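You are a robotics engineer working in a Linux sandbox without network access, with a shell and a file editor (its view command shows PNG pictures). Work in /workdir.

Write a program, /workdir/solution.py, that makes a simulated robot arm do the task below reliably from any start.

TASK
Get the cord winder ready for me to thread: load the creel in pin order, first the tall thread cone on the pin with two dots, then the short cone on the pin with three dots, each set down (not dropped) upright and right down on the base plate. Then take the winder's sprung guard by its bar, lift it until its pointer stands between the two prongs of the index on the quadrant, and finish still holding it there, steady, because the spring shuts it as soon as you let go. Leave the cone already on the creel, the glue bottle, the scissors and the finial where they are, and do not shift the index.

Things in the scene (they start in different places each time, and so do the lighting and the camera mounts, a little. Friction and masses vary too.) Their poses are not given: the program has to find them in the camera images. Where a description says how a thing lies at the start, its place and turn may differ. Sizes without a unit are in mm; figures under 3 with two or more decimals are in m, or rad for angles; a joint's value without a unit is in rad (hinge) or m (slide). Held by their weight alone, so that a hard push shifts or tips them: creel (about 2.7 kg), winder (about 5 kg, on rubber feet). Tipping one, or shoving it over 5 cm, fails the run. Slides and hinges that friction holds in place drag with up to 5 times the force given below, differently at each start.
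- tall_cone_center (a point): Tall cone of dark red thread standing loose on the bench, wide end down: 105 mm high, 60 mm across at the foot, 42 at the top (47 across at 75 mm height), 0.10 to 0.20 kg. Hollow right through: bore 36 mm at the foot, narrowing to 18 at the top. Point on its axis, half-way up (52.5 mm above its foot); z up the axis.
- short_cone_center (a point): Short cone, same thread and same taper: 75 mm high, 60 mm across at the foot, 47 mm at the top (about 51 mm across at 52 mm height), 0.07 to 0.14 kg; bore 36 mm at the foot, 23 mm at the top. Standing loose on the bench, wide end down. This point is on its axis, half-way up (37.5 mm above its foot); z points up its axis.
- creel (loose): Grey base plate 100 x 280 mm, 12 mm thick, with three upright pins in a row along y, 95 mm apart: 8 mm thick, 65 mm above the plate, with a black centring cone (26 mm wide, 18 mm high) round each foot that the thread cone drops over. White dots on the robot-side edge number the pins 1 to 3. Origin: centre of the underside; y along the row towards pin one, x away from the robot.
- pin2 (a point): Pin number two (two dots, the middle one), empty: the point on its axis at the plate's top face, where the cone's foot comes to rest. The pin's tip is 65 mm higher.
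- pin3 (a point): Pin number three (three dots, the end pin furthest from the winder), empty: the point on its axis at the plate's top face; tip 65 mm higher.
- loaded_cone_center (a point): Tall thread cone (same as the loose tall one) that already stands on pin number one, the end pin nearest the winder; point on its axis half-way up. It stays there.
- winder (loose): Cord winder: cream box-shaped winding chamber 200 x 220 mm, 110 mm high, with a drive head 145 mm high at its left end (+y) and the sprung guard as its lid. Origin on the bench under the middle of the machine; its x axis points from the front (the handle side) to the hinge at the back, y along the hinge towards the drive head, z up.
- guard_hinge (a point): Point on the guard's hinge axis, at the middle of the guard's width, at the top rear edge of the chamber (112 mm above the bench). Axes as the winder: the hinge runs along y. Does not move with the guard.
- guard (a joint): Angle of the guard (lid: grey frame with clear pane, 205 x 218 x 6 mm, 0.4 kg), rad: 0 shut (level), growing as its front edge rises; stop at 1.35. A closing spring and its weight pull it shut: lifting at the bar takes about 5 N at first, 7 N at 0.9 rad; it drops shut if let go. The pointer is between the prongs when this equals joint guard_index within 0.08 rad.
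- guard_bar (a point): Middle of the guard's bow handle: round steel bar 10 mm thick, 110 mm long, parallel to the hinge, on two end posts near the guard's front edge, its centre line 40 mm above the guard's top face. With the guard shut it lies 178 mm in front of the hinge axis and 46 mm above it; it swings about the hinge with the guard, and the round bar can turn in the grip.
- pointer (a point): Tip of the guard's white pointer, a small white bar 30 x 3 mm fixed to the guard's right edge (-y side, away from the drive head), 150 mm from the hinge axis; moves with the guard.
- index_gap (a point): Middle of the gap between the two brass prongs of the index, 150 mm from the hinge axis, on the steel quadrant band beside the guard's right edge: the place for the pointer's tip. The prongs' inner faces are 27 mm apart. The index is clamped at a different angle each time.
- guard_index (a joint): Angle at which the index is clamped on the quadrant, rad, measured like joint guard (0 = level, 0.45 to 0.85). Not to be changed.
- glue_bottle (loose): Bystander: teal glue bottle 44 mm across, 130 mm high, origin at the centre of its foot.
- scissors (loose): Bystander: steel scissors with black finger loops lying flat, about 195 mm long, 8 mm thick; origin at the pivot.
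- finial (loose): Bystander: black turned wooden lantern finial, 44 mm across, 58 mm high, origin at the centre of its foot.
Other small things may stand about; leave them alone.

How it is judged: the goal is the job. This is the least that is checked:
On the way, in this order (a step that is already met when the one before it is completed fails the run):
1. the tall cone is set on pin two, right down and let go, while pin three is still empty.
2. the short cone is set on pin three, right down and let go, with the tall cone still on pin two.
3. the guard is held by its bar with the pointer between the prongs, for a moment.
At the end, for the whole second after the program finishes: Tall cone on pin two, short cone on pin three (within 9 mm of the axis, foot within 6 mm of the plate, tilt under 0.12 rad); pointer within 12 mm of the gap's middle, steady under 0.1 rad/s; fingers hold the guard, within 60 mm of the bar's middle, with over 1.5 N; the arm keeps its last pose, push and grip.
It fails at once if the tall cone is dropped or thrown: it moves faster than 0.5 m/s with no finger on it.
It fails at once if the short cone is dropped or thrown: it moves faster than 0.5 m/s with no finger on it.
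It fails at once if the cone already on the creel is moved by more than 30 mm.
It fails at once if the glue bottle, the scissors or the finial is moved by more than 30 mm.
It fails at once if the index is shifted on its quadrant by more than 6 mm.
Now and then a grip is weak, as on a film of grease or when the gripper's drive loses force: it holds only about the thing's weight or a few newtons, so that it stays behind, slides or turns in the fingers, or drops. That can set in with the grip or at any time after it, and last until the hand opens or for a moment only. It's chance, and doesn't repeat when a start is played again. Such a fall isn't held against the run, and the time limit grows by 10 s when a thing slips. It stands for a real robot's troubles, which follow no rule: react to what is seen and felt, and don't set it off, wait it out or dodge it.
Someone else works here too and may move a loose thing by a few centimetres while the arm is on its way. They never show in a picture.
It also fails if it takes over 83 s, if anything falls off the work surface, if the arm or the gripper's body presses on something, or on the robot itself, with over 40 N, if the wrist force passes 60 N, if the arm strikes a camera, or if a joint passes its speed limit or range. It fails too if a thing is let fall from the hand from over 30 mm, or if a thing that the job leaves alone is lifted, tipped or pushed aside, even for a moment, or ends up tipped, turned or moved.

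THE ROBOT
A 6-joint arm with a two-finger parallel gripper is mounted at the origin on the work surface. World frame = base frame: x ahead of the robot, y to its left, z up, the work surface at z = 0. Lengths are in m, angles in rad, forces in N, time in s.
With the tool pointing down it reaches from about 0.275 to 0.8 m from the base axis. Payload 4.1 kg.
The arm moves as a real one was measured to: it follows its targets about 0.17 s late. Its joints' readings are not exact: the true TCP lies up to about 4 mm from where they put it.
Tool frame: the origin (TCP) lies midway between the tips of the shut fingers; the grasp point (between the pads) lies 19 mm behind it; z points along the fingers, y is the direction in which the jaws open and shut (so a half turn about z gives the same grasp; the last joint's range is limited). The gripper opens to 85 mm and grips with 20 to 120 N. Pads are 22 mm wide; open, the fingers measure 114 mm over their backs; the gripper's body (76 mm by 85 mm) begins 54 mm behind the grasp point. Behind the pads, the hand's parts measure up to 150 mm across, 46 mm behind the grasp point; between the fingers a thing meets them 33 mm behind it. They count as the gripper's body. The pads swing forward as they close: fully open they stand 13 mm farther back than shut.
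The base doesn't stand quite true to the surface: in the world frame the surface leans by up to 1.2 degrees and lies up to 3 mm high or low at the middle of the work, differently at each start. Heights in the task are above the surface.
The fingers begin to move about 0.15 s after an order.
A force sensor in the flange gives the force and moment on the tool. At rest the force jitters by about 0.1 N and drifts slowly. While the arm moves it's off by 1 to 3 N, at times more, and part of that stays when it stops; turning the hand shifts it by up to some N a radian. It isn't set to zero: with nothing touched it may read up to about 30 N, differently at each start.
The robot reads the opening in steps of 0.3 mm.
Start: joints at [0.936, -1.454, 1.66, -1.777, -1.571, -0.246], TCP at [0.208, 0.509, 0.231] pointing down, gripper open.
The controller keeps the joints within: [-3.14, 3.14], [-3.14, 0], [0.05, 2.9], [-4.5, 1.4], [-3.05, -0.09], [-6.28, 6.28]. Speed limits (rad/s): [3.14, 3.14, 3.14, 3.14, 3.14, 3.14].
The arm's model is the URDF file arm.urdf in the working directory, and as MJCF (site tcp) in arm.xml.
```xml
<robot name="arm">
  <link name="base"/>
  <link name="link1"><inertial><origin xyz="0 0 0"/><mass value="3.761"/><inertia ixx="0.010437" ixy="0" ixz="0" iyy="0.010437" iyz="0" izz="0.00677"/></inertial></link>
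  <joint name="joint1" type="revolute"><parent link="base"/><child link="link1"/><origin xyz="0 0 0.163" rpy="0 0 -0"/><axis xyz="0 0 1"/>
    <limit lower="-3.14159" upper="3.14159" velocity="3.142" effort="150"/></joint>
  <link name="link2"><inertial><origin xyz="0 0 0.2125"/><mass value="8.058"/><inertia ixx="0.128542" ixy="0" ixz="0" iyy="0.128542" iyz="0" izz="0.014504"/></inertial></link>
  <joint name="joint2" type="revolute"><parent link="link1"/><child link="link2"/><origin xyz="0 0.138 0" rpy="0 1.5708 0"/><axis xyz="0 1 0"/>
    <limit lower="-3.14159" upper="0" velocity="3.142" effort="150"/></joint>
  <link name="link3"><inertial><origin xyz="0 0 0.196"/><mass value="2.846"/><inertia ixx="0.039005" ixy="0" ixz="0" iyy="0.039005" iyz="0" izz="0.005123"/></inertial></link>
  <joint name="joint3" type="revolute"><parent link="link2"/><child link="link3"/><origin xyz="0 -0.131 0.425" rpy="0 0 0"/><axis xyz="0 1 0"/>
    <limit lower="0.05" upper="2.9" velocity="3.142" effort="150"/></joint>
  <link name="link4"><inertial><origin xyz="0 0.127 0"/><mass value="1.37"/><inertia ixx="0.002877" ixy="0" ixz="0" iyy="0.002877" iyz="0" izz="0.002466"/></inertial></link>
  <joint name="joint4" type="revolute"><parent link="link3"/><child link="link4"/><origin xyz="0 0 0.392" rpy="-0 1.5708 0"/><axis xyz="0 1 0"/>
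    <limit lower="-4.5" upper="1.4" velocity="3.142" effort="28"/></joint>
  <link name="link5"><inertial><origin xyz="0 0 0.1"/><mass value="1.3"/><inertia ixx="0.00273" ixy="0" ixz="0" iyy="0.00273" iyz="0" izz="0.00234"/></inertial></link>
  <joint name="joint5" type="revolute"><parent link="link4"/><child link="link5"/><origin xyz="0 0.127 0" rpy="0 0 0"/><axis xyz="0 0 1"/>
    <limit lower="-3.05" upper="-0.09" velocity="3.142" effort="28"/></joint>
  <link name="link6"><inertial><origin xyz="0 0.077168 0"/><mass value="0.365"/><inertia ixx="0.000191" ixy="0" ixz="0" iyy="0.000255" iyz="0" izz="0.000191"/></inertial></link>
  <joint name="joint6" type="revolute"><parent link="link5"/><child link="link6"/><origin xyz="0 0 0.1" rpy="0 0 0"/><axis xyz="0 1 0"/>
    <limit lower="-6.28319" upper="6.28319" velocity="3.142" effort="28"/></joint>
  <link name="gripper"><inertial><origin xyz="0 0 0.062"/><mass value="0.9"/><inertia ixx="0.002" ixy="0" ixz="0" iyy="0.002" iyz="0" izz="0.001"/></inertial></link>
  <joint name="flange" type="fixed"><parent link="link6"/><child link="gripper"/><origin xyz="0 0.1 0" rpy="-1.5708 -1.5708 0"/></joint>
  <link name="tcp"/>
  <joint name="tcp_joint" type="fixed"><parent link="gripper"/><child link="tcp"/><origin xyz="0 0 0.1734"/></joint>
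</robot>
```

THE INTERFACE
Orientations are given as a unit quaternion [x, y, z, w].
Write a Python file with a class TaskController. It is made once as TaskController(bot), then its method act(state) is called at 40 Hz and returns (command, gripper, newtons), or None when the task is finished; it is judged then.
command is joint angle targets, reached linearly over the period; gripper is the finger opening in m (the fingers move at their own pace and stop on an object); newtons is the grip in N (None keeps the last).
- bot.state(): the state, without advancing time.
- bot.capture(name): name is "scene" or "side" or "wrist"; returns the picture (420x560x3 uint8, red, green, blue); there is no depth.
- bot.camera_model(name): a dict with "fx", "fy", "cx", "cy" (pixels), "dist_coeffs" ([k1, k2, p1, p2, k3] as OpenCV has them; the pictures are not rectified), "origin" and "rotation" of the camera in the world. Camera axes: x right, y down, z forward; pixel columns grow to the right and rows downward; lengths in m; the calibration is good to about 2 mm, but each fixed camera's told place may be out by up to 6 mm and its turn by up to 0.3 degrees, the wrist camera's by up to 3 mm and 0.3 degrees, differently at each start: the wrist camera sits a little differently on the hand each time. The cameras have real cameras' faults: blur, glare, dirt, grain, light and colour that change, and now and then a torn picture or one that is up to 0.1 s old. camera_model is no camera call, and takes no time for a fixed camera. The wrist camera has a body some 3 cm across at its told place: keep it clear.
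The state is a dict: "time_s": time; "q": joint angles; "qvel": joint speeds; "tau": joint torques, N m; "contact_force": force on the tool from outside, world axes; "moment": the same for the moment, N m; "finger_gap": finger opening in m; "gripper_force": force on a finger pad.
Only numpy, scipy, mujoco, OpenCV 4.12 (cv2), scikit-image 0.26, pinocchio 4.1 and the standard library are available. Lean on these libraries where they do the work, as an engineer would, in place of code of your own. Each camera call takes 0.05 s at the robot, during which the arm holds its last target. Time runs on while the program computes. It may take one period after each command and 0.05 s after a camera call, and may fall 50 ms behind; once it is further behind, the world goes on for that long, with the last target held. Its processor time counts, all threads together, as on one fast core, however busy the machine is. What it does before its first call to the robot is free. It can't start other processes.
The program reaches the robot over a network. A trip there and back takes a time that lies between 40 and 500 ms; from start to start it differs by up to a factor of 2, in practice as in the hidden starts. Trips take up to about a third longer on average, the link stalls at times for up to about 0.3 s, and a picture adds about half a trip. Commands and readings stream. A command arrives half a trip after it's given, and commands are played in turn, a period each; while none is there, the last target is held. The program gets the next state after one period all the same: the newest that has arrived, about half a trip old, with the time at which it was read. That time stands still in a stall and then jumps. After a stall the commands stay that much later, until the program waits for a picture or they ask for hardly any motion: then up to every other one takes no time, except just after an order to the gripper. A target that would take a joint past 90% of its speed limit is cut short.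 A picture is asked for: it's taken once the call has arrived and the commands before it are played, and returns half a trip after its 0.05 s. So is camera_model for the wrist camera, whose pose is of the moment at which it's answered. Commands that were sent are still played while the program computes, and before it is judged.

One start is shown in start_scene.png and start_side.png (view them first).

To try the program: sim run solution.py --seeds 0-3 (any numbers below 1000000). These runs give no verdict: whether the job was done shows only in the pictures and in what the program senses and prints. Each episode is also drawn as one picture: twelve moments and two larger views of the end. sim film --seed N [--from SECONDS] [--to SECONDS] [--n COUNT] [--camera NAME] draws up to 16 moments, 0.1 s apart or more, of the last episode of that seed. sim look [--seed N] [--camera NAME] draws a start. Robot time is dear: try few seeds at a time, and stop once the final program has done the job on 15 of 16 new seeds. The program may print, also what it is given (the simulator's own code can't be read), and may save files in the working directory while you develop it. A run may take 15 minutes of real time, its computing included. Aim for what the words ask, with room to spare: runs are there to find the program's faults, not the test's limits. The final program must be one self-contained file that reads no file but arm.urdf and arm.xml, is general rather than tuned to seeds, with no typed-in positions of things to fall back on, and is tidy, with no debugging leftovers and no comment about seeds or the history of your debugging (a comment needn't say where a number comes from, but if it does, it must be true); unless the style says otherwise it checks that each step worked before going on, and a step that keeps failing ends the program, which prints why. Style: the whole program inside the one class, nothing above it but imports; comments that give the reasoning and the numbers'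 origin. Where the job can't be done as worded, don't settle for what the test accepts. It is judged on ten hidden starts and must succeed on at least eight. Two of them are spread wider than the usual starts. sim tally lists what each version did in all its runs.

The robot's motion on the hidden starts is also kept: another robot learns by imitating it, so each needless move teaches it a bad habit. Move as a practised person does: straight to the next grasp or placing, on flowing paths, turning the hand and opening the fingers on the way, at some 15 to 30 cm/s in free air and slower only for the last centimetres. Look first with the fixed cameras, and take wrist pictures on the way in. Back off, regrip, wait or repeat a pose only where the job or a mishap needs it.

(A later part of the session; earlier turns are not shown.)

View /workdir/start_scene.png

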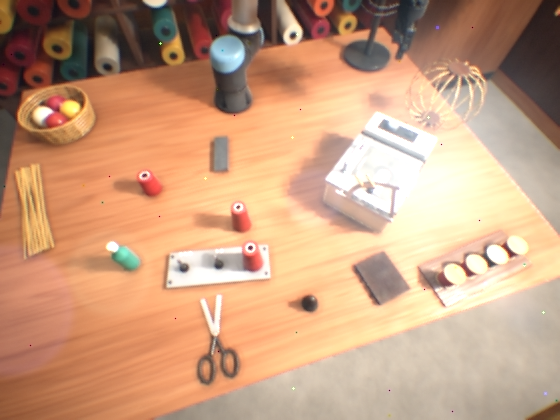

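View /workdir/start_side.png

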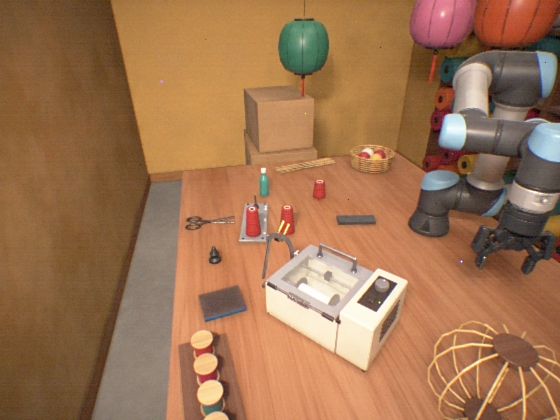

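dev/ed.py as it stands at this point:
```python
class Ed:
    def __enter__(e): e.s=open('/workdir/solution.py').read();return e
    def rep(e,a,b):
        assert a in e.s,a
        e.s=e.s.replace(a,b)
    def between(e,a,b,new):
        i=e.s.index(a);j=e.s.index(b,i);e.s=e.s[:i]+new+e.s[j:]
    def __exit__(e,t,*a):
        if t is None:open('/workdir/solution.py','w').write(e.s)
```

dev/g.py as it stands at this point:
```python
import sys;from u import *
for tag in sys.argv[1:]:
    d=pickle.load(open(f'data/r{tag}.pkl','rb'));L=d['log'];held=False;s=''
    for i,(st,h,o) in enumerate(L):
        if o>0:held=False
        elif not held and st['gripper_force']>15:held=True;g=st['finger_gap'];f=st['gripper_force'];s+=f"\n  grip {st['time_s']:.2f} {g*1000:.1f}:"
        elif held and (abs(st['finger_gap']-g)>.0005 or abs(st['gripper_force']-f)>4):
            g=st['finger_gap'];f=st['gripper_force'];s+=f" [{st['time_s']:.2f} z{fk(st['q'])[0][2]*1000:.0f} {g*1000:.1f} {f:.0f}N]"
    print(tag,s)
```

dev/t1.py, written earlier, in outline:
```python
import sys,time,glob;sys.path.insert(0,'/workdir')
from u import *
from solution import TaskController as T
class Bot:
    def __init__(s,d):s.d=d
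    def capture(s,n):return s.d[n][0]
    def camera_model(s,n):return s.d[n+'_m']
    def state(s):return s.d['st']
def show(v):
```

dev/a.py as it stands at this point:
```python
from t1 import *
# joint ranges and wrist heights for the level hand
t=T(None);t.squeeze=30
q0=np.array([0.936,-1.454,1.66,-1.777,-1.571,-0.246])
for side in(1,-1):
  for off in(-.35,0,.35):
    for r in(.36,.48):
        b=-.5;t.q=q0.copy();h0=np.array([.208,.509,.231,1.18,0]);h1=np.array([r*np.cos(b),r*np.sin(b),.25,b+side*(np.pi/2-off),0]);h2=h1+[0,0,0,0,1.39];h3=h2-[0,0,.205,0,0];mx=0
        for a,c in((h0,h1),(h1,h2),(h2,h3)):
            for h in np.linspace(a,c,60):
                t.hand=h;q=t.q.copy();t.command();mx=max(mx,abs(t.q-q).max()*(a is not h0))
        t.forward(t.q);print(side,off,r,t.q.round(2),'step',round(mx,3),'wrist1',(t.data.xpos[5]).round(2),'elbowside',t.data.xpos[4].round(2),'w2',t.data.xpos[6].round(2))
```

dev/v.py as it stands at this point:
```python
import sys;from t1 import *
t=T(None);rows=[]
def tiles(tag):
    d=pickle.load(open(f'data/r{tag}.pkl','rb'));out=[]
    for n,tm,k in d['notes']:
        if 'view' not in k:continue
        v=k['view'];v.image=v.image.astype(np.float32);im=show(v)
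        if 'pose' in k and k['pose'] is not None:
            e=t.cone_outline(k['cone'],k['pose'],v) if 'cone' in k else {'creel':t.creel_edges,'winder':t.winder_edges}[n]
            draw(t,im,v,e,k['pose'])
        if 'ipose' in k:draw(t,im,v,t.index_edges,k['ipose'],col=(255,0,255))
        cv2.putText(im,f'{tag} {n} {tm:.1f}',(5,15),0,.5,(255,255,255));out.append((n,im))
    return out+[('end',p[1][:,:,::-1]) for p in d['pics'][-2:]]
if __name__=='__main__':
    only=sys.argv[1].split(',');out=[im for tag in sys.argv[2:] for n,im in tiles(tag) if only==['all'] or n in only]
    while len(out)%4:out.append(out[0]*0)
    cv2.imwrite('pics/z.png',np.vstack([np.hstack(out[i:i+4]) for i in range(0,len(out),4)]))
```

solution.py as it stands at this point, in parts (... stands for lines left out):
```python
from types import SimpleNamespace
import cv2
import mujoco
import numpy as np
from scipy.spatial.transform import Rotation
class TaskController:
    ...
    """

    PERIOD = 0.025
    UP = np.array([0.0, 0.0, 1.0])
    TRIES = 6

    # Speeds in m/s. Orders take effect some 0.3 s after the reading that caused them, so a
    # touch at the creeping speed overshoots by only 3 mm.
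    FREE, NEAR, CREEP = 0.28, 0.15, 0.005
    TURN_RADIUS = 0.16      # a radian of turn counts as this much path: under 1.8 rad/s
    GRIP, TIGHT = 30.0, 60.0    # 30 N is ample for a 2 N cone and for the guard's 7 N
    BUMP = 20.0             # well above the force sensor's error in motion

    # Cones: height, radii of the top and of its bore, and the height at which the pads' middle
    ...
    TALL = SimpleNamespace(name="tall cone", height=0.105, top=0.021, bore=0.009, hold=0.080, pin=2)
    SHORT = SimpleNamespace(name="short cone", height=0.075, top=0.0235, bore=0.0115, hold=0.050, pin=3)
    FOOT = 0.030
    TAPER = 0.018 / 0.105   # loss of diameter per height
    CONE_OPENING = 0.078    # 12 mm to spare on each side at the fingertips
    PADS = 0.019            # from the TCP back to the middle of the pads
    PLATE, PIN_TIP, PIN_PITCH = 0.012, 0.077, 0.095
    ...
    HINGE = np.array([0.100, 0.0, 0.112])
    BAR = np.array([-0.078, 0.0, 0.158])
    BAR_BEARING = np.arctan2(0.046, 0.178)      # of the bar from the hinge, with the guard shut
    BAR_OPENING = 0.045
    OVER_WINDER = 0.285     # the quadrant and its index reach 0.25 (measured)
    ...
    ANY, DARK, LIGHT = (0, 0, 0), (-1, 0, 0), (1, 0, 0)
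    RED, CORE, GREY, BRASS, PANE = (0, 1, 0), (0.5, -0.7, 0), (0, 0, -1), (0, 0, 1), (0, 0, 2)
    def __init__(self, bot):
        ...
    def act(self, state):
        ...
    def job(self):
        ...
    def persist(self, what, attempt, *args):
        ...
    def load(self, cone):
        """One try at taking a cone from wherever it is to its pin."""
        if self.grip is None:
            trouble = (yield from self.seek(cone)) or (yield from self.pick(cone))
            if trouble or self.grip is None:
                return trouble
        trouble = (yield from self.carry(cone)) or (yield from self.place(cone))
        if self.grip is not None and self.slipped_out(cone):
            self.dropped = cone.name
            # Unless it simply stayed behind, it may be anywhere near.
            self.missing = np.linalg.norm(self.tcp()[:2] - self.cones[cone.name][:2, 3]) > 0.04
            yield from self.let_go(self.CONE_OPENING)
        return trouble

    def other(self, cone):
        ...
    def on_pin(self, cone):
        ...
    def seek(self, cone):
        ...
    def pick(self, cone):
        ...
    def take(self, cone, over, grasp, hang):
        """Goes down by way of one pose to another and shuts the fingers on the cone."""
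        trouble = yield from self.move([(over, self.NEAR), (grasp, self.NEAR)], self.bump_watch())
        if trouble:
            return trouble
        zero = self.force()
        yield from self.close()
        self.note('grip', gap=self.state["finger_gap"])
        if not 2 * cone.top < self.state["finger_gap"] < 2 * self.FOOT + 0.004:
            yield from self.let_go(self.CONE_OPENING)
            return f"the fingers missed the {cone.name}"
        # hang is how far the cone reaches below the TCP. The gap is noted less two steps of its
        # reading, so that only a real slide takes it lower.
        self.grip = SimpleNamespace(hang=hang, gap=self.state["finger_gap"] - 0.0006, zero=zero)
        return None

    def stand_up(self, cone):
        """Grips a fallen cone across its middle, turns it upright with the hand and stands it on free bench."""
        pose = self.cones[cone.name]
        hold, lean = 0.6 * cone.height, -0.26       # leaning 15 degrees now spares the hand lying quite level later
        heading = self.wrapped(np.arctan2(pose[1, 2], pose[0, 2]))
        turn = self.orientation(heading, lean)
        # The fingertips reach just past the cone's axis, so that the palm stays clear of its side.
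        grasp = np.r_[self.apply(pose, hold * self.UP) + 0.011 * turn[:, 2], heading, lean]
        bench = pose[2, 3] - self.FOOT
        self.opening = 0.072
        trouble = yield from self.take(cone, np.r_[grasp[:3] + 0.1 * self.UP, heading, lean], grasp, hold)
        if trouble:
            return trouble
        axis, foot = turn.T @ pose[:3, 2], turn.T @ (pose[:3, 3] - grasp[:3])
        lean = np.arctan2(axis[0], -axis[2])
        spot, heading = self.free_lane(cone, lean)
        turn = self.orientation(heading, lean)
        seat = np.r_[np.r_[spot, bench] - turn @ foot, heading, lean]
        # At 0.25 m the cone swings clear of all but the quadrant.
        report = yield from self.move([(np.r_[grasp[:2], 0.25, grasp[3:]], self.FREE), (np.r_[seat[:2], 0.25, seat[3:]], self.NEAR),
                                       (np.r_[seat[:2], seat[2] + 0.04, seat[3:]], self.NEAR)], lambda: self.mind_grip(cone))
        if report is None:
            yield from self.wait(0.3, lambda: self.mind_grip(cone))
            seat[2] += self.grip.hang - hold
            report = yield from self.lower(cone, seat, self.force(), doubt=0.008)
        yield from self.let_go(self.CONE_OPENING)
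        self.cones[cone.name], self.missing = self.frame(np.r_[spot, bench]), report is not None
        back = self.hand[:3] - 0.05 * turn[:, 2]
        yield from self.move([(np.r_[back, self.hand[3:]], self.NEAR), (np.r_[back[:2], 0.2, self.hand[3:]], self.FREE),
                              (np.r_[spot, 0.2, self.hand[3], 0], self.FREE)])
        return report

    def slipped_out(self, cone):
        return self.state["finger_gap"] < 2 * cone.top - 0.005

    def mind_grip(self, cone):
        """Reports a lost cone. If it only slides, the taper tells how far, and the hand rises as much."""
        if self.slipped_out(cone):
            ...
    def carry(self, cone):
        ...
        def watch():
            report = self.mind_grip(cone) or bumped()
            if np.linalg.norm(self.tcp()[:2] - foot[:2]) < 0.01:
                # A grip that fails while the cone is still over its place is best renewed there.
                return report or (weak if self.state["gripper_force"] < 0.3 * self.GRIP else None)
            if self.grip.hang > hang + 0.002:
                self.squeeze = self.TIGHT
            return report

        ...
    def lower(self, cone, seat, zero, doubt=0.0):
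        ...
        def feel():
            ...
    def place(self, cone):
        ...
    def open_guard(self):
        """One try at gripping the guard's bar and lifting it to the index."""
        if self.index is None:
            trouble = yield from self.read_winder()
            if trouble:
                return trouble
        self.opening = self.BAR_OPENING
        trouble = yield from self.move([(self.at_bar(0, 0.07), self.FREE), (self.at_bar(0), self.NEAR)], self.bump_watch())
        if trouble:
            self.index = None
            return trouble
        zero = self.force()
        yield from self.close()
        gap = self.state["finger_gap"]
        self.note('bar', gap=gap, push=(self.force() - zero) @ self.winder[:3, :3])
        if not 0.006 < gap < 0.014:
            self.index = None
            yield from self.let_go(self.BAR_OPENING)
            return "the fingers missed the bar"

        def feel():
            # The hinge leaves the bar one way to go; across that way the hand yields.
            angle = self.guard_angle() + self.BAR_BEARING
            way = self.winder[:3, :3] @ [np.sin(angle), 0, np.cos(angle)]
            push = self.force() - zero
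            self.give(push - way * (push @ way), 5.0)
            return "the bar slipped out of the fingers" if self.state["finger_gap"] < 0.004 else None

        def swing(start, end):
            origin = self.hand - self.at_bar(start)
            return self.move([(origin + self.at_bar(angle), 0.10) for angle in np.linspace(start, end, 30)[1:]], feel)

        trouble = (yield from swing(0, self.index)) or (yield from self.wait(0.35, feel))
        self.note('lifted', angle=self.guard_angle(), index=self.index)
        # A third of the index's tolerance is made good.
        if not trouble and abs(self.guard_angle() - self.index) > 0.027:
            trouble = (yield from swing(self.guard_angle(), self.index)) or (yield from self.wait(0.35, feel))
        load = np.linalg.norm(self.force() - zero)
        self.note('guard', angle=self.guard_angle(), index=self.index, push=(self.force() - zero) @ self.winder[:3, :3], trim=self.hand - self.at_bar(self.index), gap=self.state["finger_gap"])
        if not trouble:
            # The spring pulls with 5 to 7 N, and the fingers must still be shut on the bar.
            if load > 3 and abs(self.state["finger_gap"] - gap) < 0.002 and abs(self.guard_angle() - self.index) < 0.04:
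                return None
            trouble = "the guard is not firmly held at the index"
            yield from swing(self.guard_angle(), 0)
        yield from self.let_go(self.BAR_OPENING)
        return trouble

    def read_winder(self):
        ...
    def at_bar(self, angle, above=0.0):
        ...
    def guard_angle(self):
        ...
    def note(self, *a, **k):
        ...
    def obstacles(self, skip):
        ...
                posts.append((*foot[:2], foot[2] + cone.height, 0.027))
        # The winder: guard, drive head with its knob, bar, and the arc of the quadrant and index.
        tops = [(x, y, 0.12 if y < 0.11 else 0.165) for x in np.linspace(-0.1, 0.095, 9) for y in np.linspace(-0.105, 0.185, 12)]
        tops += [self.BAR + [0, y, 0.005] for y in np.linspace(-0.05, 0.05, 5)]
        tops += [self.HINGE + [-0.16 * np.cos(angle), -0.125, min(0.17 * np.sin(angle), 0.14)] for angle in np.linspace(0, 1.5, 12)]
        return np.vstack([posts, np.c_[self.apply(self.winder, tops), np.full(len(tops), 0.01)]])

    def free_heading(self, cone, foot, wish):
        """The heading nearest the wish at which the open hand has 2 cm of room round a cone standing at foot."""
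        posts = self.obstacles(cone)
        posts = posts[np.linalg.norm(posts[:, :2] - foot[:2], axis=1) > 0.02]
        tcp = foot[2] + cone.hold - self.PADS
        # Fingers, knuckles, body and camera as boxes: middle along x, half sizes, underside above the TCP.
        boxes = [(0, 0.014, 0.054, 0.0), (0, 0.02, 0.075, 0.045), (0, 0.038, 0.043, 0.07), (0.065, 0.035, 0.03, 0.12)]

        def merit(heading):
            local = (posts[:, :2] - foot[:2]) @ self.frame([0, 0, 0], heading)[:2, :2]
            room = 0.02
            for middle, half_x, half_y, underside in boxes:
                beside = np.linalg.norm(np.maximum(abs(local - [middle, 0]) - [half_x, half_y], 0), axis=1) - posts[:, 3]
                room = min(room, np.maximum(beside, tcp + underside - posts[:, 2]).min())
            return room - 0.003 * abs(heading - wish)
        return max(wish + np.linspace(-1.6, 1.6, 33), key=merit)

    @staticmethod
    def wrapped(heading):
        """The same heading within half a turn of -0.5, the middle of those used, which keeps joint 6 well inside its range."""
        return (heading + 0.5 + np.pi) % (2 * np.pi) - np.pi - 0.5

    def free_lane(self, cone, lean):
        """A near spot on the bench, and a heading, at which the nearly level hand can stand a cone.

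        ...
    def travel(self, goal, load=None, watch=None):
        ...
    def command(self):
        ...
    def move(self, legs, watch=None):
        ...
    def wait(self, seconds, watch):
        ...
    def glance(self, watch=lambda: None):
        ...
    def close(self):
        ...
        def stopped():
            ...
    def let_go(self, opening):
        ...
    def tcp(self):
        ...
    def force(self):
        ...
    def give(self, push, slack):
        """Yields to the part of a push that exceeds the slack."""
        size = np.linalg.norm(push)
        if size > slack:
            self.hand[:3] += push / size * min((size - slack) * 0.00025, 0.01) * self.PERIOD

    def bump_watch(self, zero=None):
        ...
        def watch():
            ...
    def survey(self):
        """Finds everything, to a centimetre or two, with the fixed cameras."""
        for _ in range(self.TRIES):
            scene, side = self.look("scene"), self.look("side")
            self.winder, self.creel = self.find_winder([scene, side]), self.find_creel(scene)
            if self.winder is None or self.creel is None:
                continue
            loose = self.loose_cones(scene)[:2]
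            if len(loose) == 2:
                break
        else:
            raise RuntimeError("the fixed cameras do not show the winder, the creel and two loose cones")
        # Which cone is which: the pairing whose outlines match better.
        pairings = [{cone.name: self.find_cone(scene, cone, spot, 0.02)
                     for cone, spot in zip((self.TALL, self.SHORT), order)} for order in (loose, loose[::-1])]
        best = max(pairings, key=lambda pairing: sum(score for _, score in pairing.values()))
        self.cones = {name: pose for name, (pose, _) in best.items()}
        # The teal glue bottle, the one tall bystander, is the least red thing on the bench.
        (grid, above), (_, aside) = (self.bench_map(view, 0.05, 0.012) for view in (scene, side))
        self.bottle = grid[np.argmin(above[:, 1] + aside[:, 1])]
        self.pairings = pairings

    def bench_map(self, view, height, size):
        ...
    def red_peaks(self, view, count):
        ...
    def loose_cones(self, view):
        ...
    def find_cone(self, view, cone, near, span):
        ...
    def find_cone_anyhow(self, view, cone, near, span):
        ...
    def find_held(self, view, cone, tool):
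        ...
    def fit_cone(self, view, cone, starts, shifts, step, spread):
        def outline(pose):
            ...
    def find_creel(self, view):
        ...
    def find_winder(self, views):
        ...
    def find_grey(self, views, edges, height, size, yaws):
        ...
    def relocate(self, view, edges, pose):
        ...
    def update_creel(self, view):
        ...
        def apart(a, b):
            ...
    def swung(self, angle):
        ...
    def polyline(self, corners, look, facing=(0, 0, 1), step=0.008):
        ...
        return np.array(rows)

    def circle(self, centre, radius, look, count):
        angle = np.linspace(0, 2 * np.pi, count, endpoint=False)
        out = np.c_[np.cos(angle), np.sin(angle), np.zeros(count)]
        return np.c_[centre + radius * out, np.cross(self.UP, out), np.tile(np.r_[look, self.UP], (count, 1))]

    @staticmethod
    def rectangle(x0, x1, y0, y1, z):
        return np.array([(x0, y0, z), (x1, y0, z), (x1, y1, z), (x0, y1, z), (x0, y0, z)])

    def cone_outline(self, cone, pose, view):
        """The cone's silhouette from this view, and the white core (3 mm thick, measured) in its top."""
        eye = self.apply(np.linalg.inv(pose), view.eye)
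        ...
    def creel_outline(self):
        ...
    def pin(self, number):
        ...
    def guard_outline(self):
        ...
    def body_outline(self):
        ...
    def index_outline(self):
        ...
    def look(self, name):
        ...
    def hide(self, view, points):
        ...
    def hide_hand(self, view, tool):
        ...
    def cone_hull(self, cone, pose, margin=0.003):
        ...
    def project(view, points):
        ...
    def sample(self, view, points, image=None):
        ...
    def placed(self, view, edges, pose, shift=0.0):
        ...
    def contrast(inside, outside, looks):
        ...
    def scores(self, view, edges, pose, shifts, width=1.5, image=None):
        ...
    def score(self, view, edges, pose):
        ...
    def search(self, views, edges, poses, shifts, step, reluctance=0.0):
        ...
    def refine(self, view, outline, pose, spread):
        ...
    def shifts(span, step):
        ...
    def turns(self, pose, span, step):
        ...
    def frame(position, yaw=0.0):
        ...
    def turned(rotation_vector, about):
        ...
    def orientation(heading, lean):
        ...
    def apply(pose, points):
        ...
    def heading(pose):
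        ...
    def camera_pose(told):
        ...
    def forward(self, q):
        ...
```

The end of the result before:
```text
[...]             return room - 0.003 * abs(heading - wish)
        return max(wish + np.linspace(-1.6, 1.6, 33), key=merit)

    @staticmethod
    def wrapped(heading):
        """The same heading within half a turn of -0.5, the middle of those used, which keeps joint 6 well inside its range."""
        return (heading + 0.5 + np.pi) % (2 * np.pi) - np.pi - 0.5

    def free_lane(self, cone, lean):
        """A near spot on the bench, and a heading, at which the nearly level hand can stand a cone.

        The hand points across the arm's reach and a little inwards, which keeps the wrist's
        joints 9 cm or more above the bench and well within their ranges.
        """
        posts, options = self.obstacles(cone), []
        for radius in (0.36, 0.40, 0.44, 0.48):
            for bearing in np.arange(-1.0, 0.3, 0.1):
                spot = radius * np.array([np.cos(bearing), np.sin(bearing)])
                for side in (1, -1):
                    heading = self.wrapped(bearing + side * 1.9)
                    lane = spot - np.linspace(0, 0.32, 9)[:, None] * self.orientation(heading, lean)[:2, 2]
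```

```bash
cd /workdir; cat > dev/e12.py <<'E'
from ed import Ed
with Ed() as e:
    e.between("    def free_heading(","    @staticmethod\n    def wrapped",'''    def room(self, posts, hand, opening):
        """The least distance between the posts and the open hand, upright or leaning a little."""
        local = (posts[:, :2] - hand[:2]) @ self.frame([0, 0, 0], hand[3])[:2, :2]
        # Fingers, knuckles, body and camera as boxes: middle along x, half sizes, underside above the TCP.
        boxes = [(0, 0.014, opening / 2 + 0.015, 0.0), (0, 0.02, 0.075, 0.045), (0, 0.038, 0.043, 0.07), (0.065, 0.035, 0.03, 0.12)]
        room = np.inf
        for middle, half_x, half_y, underside in boxes:
            outside = np.maximum(abs(local - [middle - hand[4] * underside, 0]) - [half_x, half_y], 0)
            above = hand[2] + underside + hand[4] * (middle + half_x) - posts[:, 2]
            room = min(room, np.maximum(np.linalg.norm(outside, axis=1) - posts[:, 3], above).min())
        return room

    def free_heading(self, cone, foot, wish):
        """The heading nearest the wish at which the open hand has 2 cm of room round a cone standing at foot."""
        posts = self.obstacles(cone)
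        posts = posts[np.linalg.norm(posts[:, :2] - foot[:2], axis=1) > 0.02]      # a pin inside the cone is no obstacle
        tcp = foot + (cone.hold - self.PADS) * self.UP
        return max(wish + np.linspace(-1.6, 1.6, 33), key=lambda heading: (
            min(self.room(posts, np.r_[tcp, heading, 0], self.CONE_OPENING), 0.02) - 0.003 * abs(heading - wish)))

''')
    e.between("        hold, lean = 0.6 * cone.height","        trouble = yield from self.take(cone, np.r_[grasp[:3] + 0.1",'''        lean = -0.26        # leaning 15 degrees now spares the hand lying quite level later
        heading = self.wrapped(np.arctan2(pose[1, 2], pose[0, 2]))
        turn, posts, bench = self.orientation(heading, lean), self.obstacles(cone), pose[2, 3] - self.FOOT
        # Held less than 45 mm from its foot, the cone could not be stood without the hand's body touching the bench.
        options = []
        for hold in np.arange(0.045, cone.height - 0.015, 0.005):
            # The fingertips reach just past the cone's axis, so that the palm stays clear of its side.
            grasp = np.r_[self.apply(pose, hold * self.UP) + 0.011 * turn[:, 2], heading, lean]
            opening = 2 * self.FOOT - self.TAPER * hold + 0.018
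            options.append((min(self.room(posts, grasp, opening), 0.012), -abs(hold - 0.6 * cone.height), hold, opening, grasp))
        room, _, hold, self.opening, grasp = max(options, key=lambda option: option[:2])
        if room < 0.002:
            raise RuntimeError(f"the {cone.name} has fallen where the fingers have no room to grip it")
''')
    e.rep('''            yield from self.let_go(self.CONE_OPENING)
            return f"the fingers missed the {cone.name}"
''','''            yield from self.let_go(opening)
            return f"the fingers missed the {cone.name}"
        if self.grip_is_weak():
            yield from self.let_go(opening)
            return f"the grip on the {cone.name} is weak"
''')
    e.rep("        zero = self.force()\n        yield from self.close()\n        self.note('grip'","        zero, opening = self.force(), self.opening\n        yield from self.close()\n        self.note('grip'")
    e.rep("    def slipped_out(self",'''    def grip_is_weak(self):
        return self.state["gripper_force"] < 0.3 * self.GRIP

    def slipped_out(self''')
    e.rep('weak if self.state["gripper_force"] < 0.3 * self.GRIP else None','weak if self.grip_is_weak() else None')
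    e.rep('''            return "the fingers missed the bar"
''','''            return "the fingers missed the bar"
        if self.grip_is_weak():
            yield from self.let_go(self.BAR_OPENING)
            return "the grip on the bar is weak"
''')
    e.rep('''            if load > 3 and abs(self.state["finger_gap"] - gap) < 0.002 and abs(self.guard_angle() - self.index) < 0.04:
''','''            held = load > 3 and abs(self.state["finger_gap"] - gap) < 0.002 and not self.grip_is_weak()
            if held and abs(self.guard_angle() - self.index) < 0.04:
''')
    e.rep("* 0.00025,","* 0.0003,")
    e.rep("overshoots by only 3 mm.","overshoots by under 2 mm, at about 10 N a millimetre (measured).")
    e.rep("        self.pairings = pairings\n","        self.pairings = pairings  # dev\n")
E
python dev/e12.py; sim run dev/run.py --seeds 30-39 | grep -v drawn > dev/o.txt; grep -vE " (creel|held|grip|lifted|touch|cone|seated) \{" dev/o.txt; python dev/g.py $(grep tag dev/o.txt | awk '{print $2}') | grep -E "\[.*\[|^[0-9]"
```

```text
seed 30: ran (27.22 s, 1.11 s of it while the program computed)
  peaks (forces smoothed over 0.04 s; joint_speed as a share of its limit): {'wrist_N': 14.98, 'joint_speed': 0.35}
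  printed:
    21.77 winder {'score': 0.7642, 'moved': [-10.7, -0.0, -6.3], 'index': 0.51, 'clarity': 0.9274}
    23.79 bar {'gap': 0.0087, 'push': [-7.3056, -0.6045, 5.0346]}
    25.48 guard {'angle': 0.5001, 'index': 0.51, 'push': [-3.1219, -3.271, -7.0312], 'trim': [-0.3, -0.6, 0.2, -0.0, 0.0], 'gap': 0.0087}
    Both cones are on their pins and the guard is held at the index.
    tag 71166
seed 31: ran (31.18 s, 1.06 s of it while the program computed)
  peaks (forces smoothed over 0.04 s; joint_speed as a share of its limit): {'wrist_N': 13.01, 'joint_speed': 0.44}; upsets: ['tall_cone was moved 18 mm at 3.4 s']
  printed:
    15.7 s: the short cone slipped out of the fingers
    25.40 winder {'score': 0.8304, 'moved': [2.7, -1.4, -0.2], 'index': 0.805, 'clarity': 0.7516}
    27.31 bar {'gap': 0.0087, 'push': [-1.3456, -0.1198, 1.4762]}
    29.56 guard {'angle': 0.7976, 'index': 0.805, 'push': [-7.2621, 1.241, -2.9865], 'trim': [-0.4, -0.3, 0.4, 0.0, 0.0], 'gap': 0.0087}
    Both cones are on their pins and the guard is held at the index.
    tag 88856
seed 32: ran (27.44 s, 1.14 s of it while the program computed)
  peaks (forces smoothed over 0.04 s; joint_speed as a share of its limit): {'wrist_N': 17.14, 'joint_speed': 0.27}
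  printed:
    10.7 s: the tall cone does not seem to be right down on its pin
    21.83 winder {'score': 0.8237, 'moved': [1.4, 1.2, 0.4], 'index': 0.69, 'clarity': 0.909}
    23.75 bar {'gap': 0.0087, 'push': [-20.0813, 0.4079, 7.8347]}
    25.77 guard {'angle': 0.6755, 'index': 0.69, 'push': [-6.2875, 2.9181, -4.3139], 'trim': [-0.9, -1.0, 0.4, 0.0, 0.0], 'gap': 0.0087}
    Both cones are on their pins and the guard is held at the index.
    tag 20770
seed 33: ran (25.81 s, 1.12 s of it while the program computed)
  peaks (forces smoothed over 0.04 s; joint_speed as a share of its limit): {'wrist_N': 9.71, 'joint_speed': 0.36}; upsets: ['tall_cone was moved 18 mm at 3.4 s']
  printed:
    20.25 winder {'score': 0.7931, 'moved': [-3.2, 0.7, -5.0], 'index': 0.61, 'clarity': 0.9064}
    22.23 bar {'gap': 0.0087, 'push': [-7.756, 1.6897, 4.249]}
    24.11 guard {'angle': 0.6004, 'index': 0.61, 'push': [-5.0036, 0.5641, -6.3856], 'trim': [-0.4, -0.4, 0.2, -0.0, 0.0], 'gap': 0.0087}
    Both cones are on their pins and the guard is held at the index.
    tag 76551
seed 34: ran (26.52 s, 0.97 s of it while the program computed)
  peaks (forces smoothed over 0.04 s; joint_speed as a share of its limit): {'wrist_N': 12.4, 'joint_speed': 0.34}
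  printed:
    21.28 winder {'score': 0.8398, 'moved': [-5.0, 2.6, -2.3], 'index': 0.49, 'clarity': 0.9006}
    23.24 bar {'gap': 0.0087, 'push': [4.1858, -0.4538, 0.0485]}
    24.89 guard {'angle': 0.4859, 'index': 0.49, 'push': [-2.8619, 0.0162, -7.6752], 'trim': [0.1, 0.1, -0.0, 0.0, 0.0], 'gap': 0.0087}
    Both cones are on their pins and the guard is held at the index.
    tag 76208
seed 35: ran (28.19 s, 0.97 s of it while the program computed)
  peaks (forces smoothed over 0.04 s; joint_speed as a share of its limit): {'wrist_N': 11.92, 'joint_speed': 0.45}; upsets: ['tall_cone was moved 22 mm at 4.0 s']
  printed:
    22.59 winder {'score': 0.7872, 'moved': [-7.3, 7.6, -0.1], 'index': 0.715, 'clarity': 0.882}
    24.56 bar {'gap': 0.0087, 'push': [-9.5506, 0.6453, 4.6645]}
    26.62 guard {'angle': 0.705, 'index': 0.715, 'push': [-6.2501, 0.0241, -4.5878], 'trim': [-0.2, -0.7, 0.2, 0.0, 0.0], 'gap': 0.0087}
    Both cones are on their pins and the guard is held at the index.
    tag 84686
seed 36: ran (28.08 s, 0.96 s of it while the program computed)
  peaks (forces smoothed over 0.04 s; joint_speed as a share of its limit): {'wrist_N': 10.91, 'joint_speed': 0.33}
  printed:
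    11.5 s: the tall cone does not seem to be right down on its pin
    22.22 winder {'score': 0.8334, 'moved': [-5.4, -4.9, -2.5], 'index': 0.815, 'clarity': 0.7559}
    24.16 bar {'gap': 0.0087, 'push': [-3.075, 1.2004, 2.9473]}
    26.43 guard {'angle': 0.8099, 'index': 0.815, 'push': [-5.2175, -1.5002, -6.7297], 'trim': [0.0, -0.0, 0.0, 0.0, -0.0], 'gap': 0.0087}
    Both cones are on their pins and the guard is held at the index.
    tag 71453
seed 37: ran (29.58 s, 0.98 s of it while the program computed)
  peaks (forces smoothed over 0.04 s; joint_speed as a share of its limit): {'wrist_N': 12.63, 'joint_speed': 0.31}
  printed:
    7.0 s: the tall cone slipped out of the fingers
    23.97 winder {'score': 0.7665, 'moved': [-11.1, 0.0, -6.5], 'index': 0.655, 'clarity': 0.906}
    25.96 bar {'gap': 0.0087, 'push': [-5.1492, 0.8016, 4.3733]}
    27.93 guard {'angle': 0.6469, 'index': 0.655, 'push': [-5.8344, -1.7153, -4.9644], 'trim': [-0.2, -0.3, 0.2, 0.0, -0.0], 'gap': 0.0087}
    Both cones are on their pins and the guard is held at the index.
    tag 35943
seed 38: ran (28.07 s, 0.97 s of it while the program computed)
  peaks (forces smoothed over 0.04 s; joint_speed as a share of its limit): {'wrist_N': 14.74, 'joint_speed': 0.27}; upsets: ['tall_cone was moved 34 mm at 3.3 s']
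  printed:
    22.72 winder {'score': 0.8571, 'moved': [-4.2, 6.4, -3.1], 'index': 0.54, 'clarity': 0.5883}
    24.66 bar {'gap': 0.0087, 'push': [-5.9104, 0.0103, 5.214]}
    26.41 guard {'angle': 0.5304, 'index': 0.54, 'push': [-4.6995, 1.4969, -6.4222], 'trim': [-0.4, -0.3, 0.2, 0.0, -0.0], 'gap': 0.0087}
    Both cones are on their pins and the guard is held at the index.
    tag 20796
seed 39: ran (28.74 s, 0.58 s of it while the program computed)
  peaks (forces smoothed over 0.04 s; joint_speed as a share of its limit): {'wrist_N': 15.14, 'joint_speed': 0.44}
  printed:
    22.99 winder {'score': 0.8181, 'moved': [-5.3, -5.1, 4.4], 'index': 0.79, 'clarity': 0.9137}
    24.93 bar {'gap': 0.0087, 'push': [-6.9065, 1.2535, 4.0728]}
    27.15 guard {'angle': 0.7811, 'index': 0.79, 'push': [-6.0023, 1.5632, -5.1488], 'trim': [-0.1, -0.3, 0.1, 0.0, 0.0], 'gap': 0.0087}
    Both cones are on their pins and the guard is held at the index.
    tag 70335
10 run
71166 
88856 
  grip 14.32 52.3: [14.69 z20 51.8 31N] [14.74 z24 51.2 31N] [14.76 z26 50.7 31N] [14.79 z30 50.1 31N] [14.84 z38 48.8 31N] [14.89 z46 47.7 30N] [14.91 z49 47.2 30N] [14.93 z52 46.6 30N] [14.97 z57 45.8 30N] [14.99 z61 45.0 30N] [15.02 z65 44.2 30N]
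20770 
76551 
76208 
84686 
71453 
35943 
  grip 5.77 48.5: [5.99 z54 46.9 35N] [6.06 z55 46.9 31N] [6.09 z57 46.9 26N] [6.12 z58 46.9 20N] [6.17 z63 46.1 22N] [6.19 z67 45.3 24N] [6.24 z76 43.9 26N] [6.27 z81 43.1 26N] [6.29 z86 42.3 26N] [6.32 z91 41.5 26N] [6.34 z95 40.6 26N] [6.36 z99 40.1 26N]
20796 
70335
```

```bash
cd /workdir; grep -B4 -A3 "does not seem" dev/o.txt | cut -c1-170; cat > dev/a.py <<'E'
from t1 import *
X=[];Y=[]
for f in sorted(glob.glob('data/r*.pkl')):
    d=pickle.load(open(f,'rb'));N={n:k for n,tm,k in d['notes']}
    if 'lifted' not in N:continue
    H=[k for n,tm,k in d['notes'] if n=='held'];off=[(k['local'][1]+k['cone'].hold*k['axis'][1])*1000 for k in H]
    X.append([1,np.mean(off),np.mean([k['axis'][1] for k in H])*1000]);Y.append(N['bar']['push'][0]);print(f,np.round(off,1),round(X[-1][2],1),round(Y[-1],1))
X=np.array(X);Y=np.array(Y);c=np.linalg.lstsq(X,Y,rcond=None)[0];print(c,Y.std(),(Y-X@c).std(),X.mean(0))
E
python dev/a.py; python dev/v.py seated 20770 71453
```

View /workdir/pics/z.png

```text
    7.70 held {'score': 0.8353, 'local': [-1.0, -0.2, 58.5], 'axis': [-0.0111, 0.0084, -0.9999], 'hang': 0.059}
    7.70 creel {'score': 0.955, 'moved': [4.5, 3.3, -1.1]}
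    9.97 touch {'off': [-0.0, -0.0, -1.8], 'kin': -0.0018}
    10.67 seated {'score': 0.483, 'off': [-0.8, -1.7, 6.2]}
    10.7 s: the tall cone does not seem to be right down on its pin
    11.86 cone {'score': 0.8778, 'rival': 0.5494, 'moved': [0.5, 0.7, -5.7], 'up': 1.0}
    11.86 creel {'score': 0.888, 'moved': [-0.6, 0.1, -0.0]}
    13.25 cone {'score': 0.8463, 'rival': 0.5369, 'moved': [2.5, -0.1, 0.1], 'up': 1.0}
--
    8.72 held {'score': 0.7526, 'local': [-0.7, 2.8, 58.8], 'axis': [-0.0136, -0.0142, -0.9998], 'hang': 0.059}
    8.72 creel {'score': 0.9546, 'moved': [-0.8, -2.3, -4.0]}
    10.88 touch {'off': [-0.0, 0.0, -0.9], 'kin': -0.0009}
    11.46 seated {'score': 0.3496, 'off': [0.9, 2.0, 2.8]}
    11.5 s: the tall cone does not seem to be right down on its pin
    12.77 cone {'score': 0.829, 'rival': 0.4956, 'moved': [-0.3, -2.8, -2.8], 'up': 0.9999}
    12.77 creel {'score': 0.9009, 'moved': [-0.4, -0.2, -0.5]}
    14.36 cone {'score': 0.8523, 'rival': 0.5566, 'moved': [4.9, -0.2, -1.7], 'up': 1.0}
data/r00694.pkl [1.7 1.9] 6.4 -13.7
data/r10480.pkl [1.  1.3] 2.3 -15.4
data/r18856.pkl [6.  0.3 0.3] -1.8 -13.3
data/r20770.pkl [0.5 0.8] 8.1 -20.1
data/r20796.pkl [1.7 1.8] 9.0 -5.9
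data/r26781.pkl [-1.7 -1.5] 3.2 -3.7
data/r32039.pkl [-1.1 -1.2] -9.8 -5.5
data/r32141.pkl [2.  2.2] -19.4 2.6
data/r35943.pkl [0.3 0.3] -5.4 -5.1
data/r38056.pkl [1.1 1. ] 11.1 -9.4
data/r45095.pkl [0.9 0.7] -17.3 -0.1
data/r55617.pkl [0.3 0.2] -10.7 -4.9
data/r70335.pkl [2.5 2.5] 11.3 -6.9
data/r71166.pkl [1.2 1.3] 13.2 -7.3
data/r71453.pkl [1.7 1.7] -12.9 -3.1
data/r71780.pkl [1.9 1.7] 8.1 -13.8
data/r71792.pkl [1.9 1.7] 2.1 -2.5
data/r76035.pkl [-0.7 -0.2] 7.9 -12.3
data/r76208.pkl [-0.9 -0.5] -6.6 4.2
data/r76551.pkl [0.9 0.8] -15.4 -7.8
data/r76632.pkl [1.3 1.2] -9.6 -2.4
data/r78449.pkl [-1.9 -1.8] -2.5 -7.7
data/r80784.pkl [0.5 0.5] -2.4 -11.6
data/r84686.pkl [2.  1.4] 3.5 -9.6
data/r84914.pkl [1.1 1.3] 4.9 -0.9
data/r88856.pkl [3.4 3.5] 12.9 -1.3
[-7.3164  0.4063 -0.2825] 5.711538345981261 5.057725348248896 [ 1.      0.9426 -0.3687]
```

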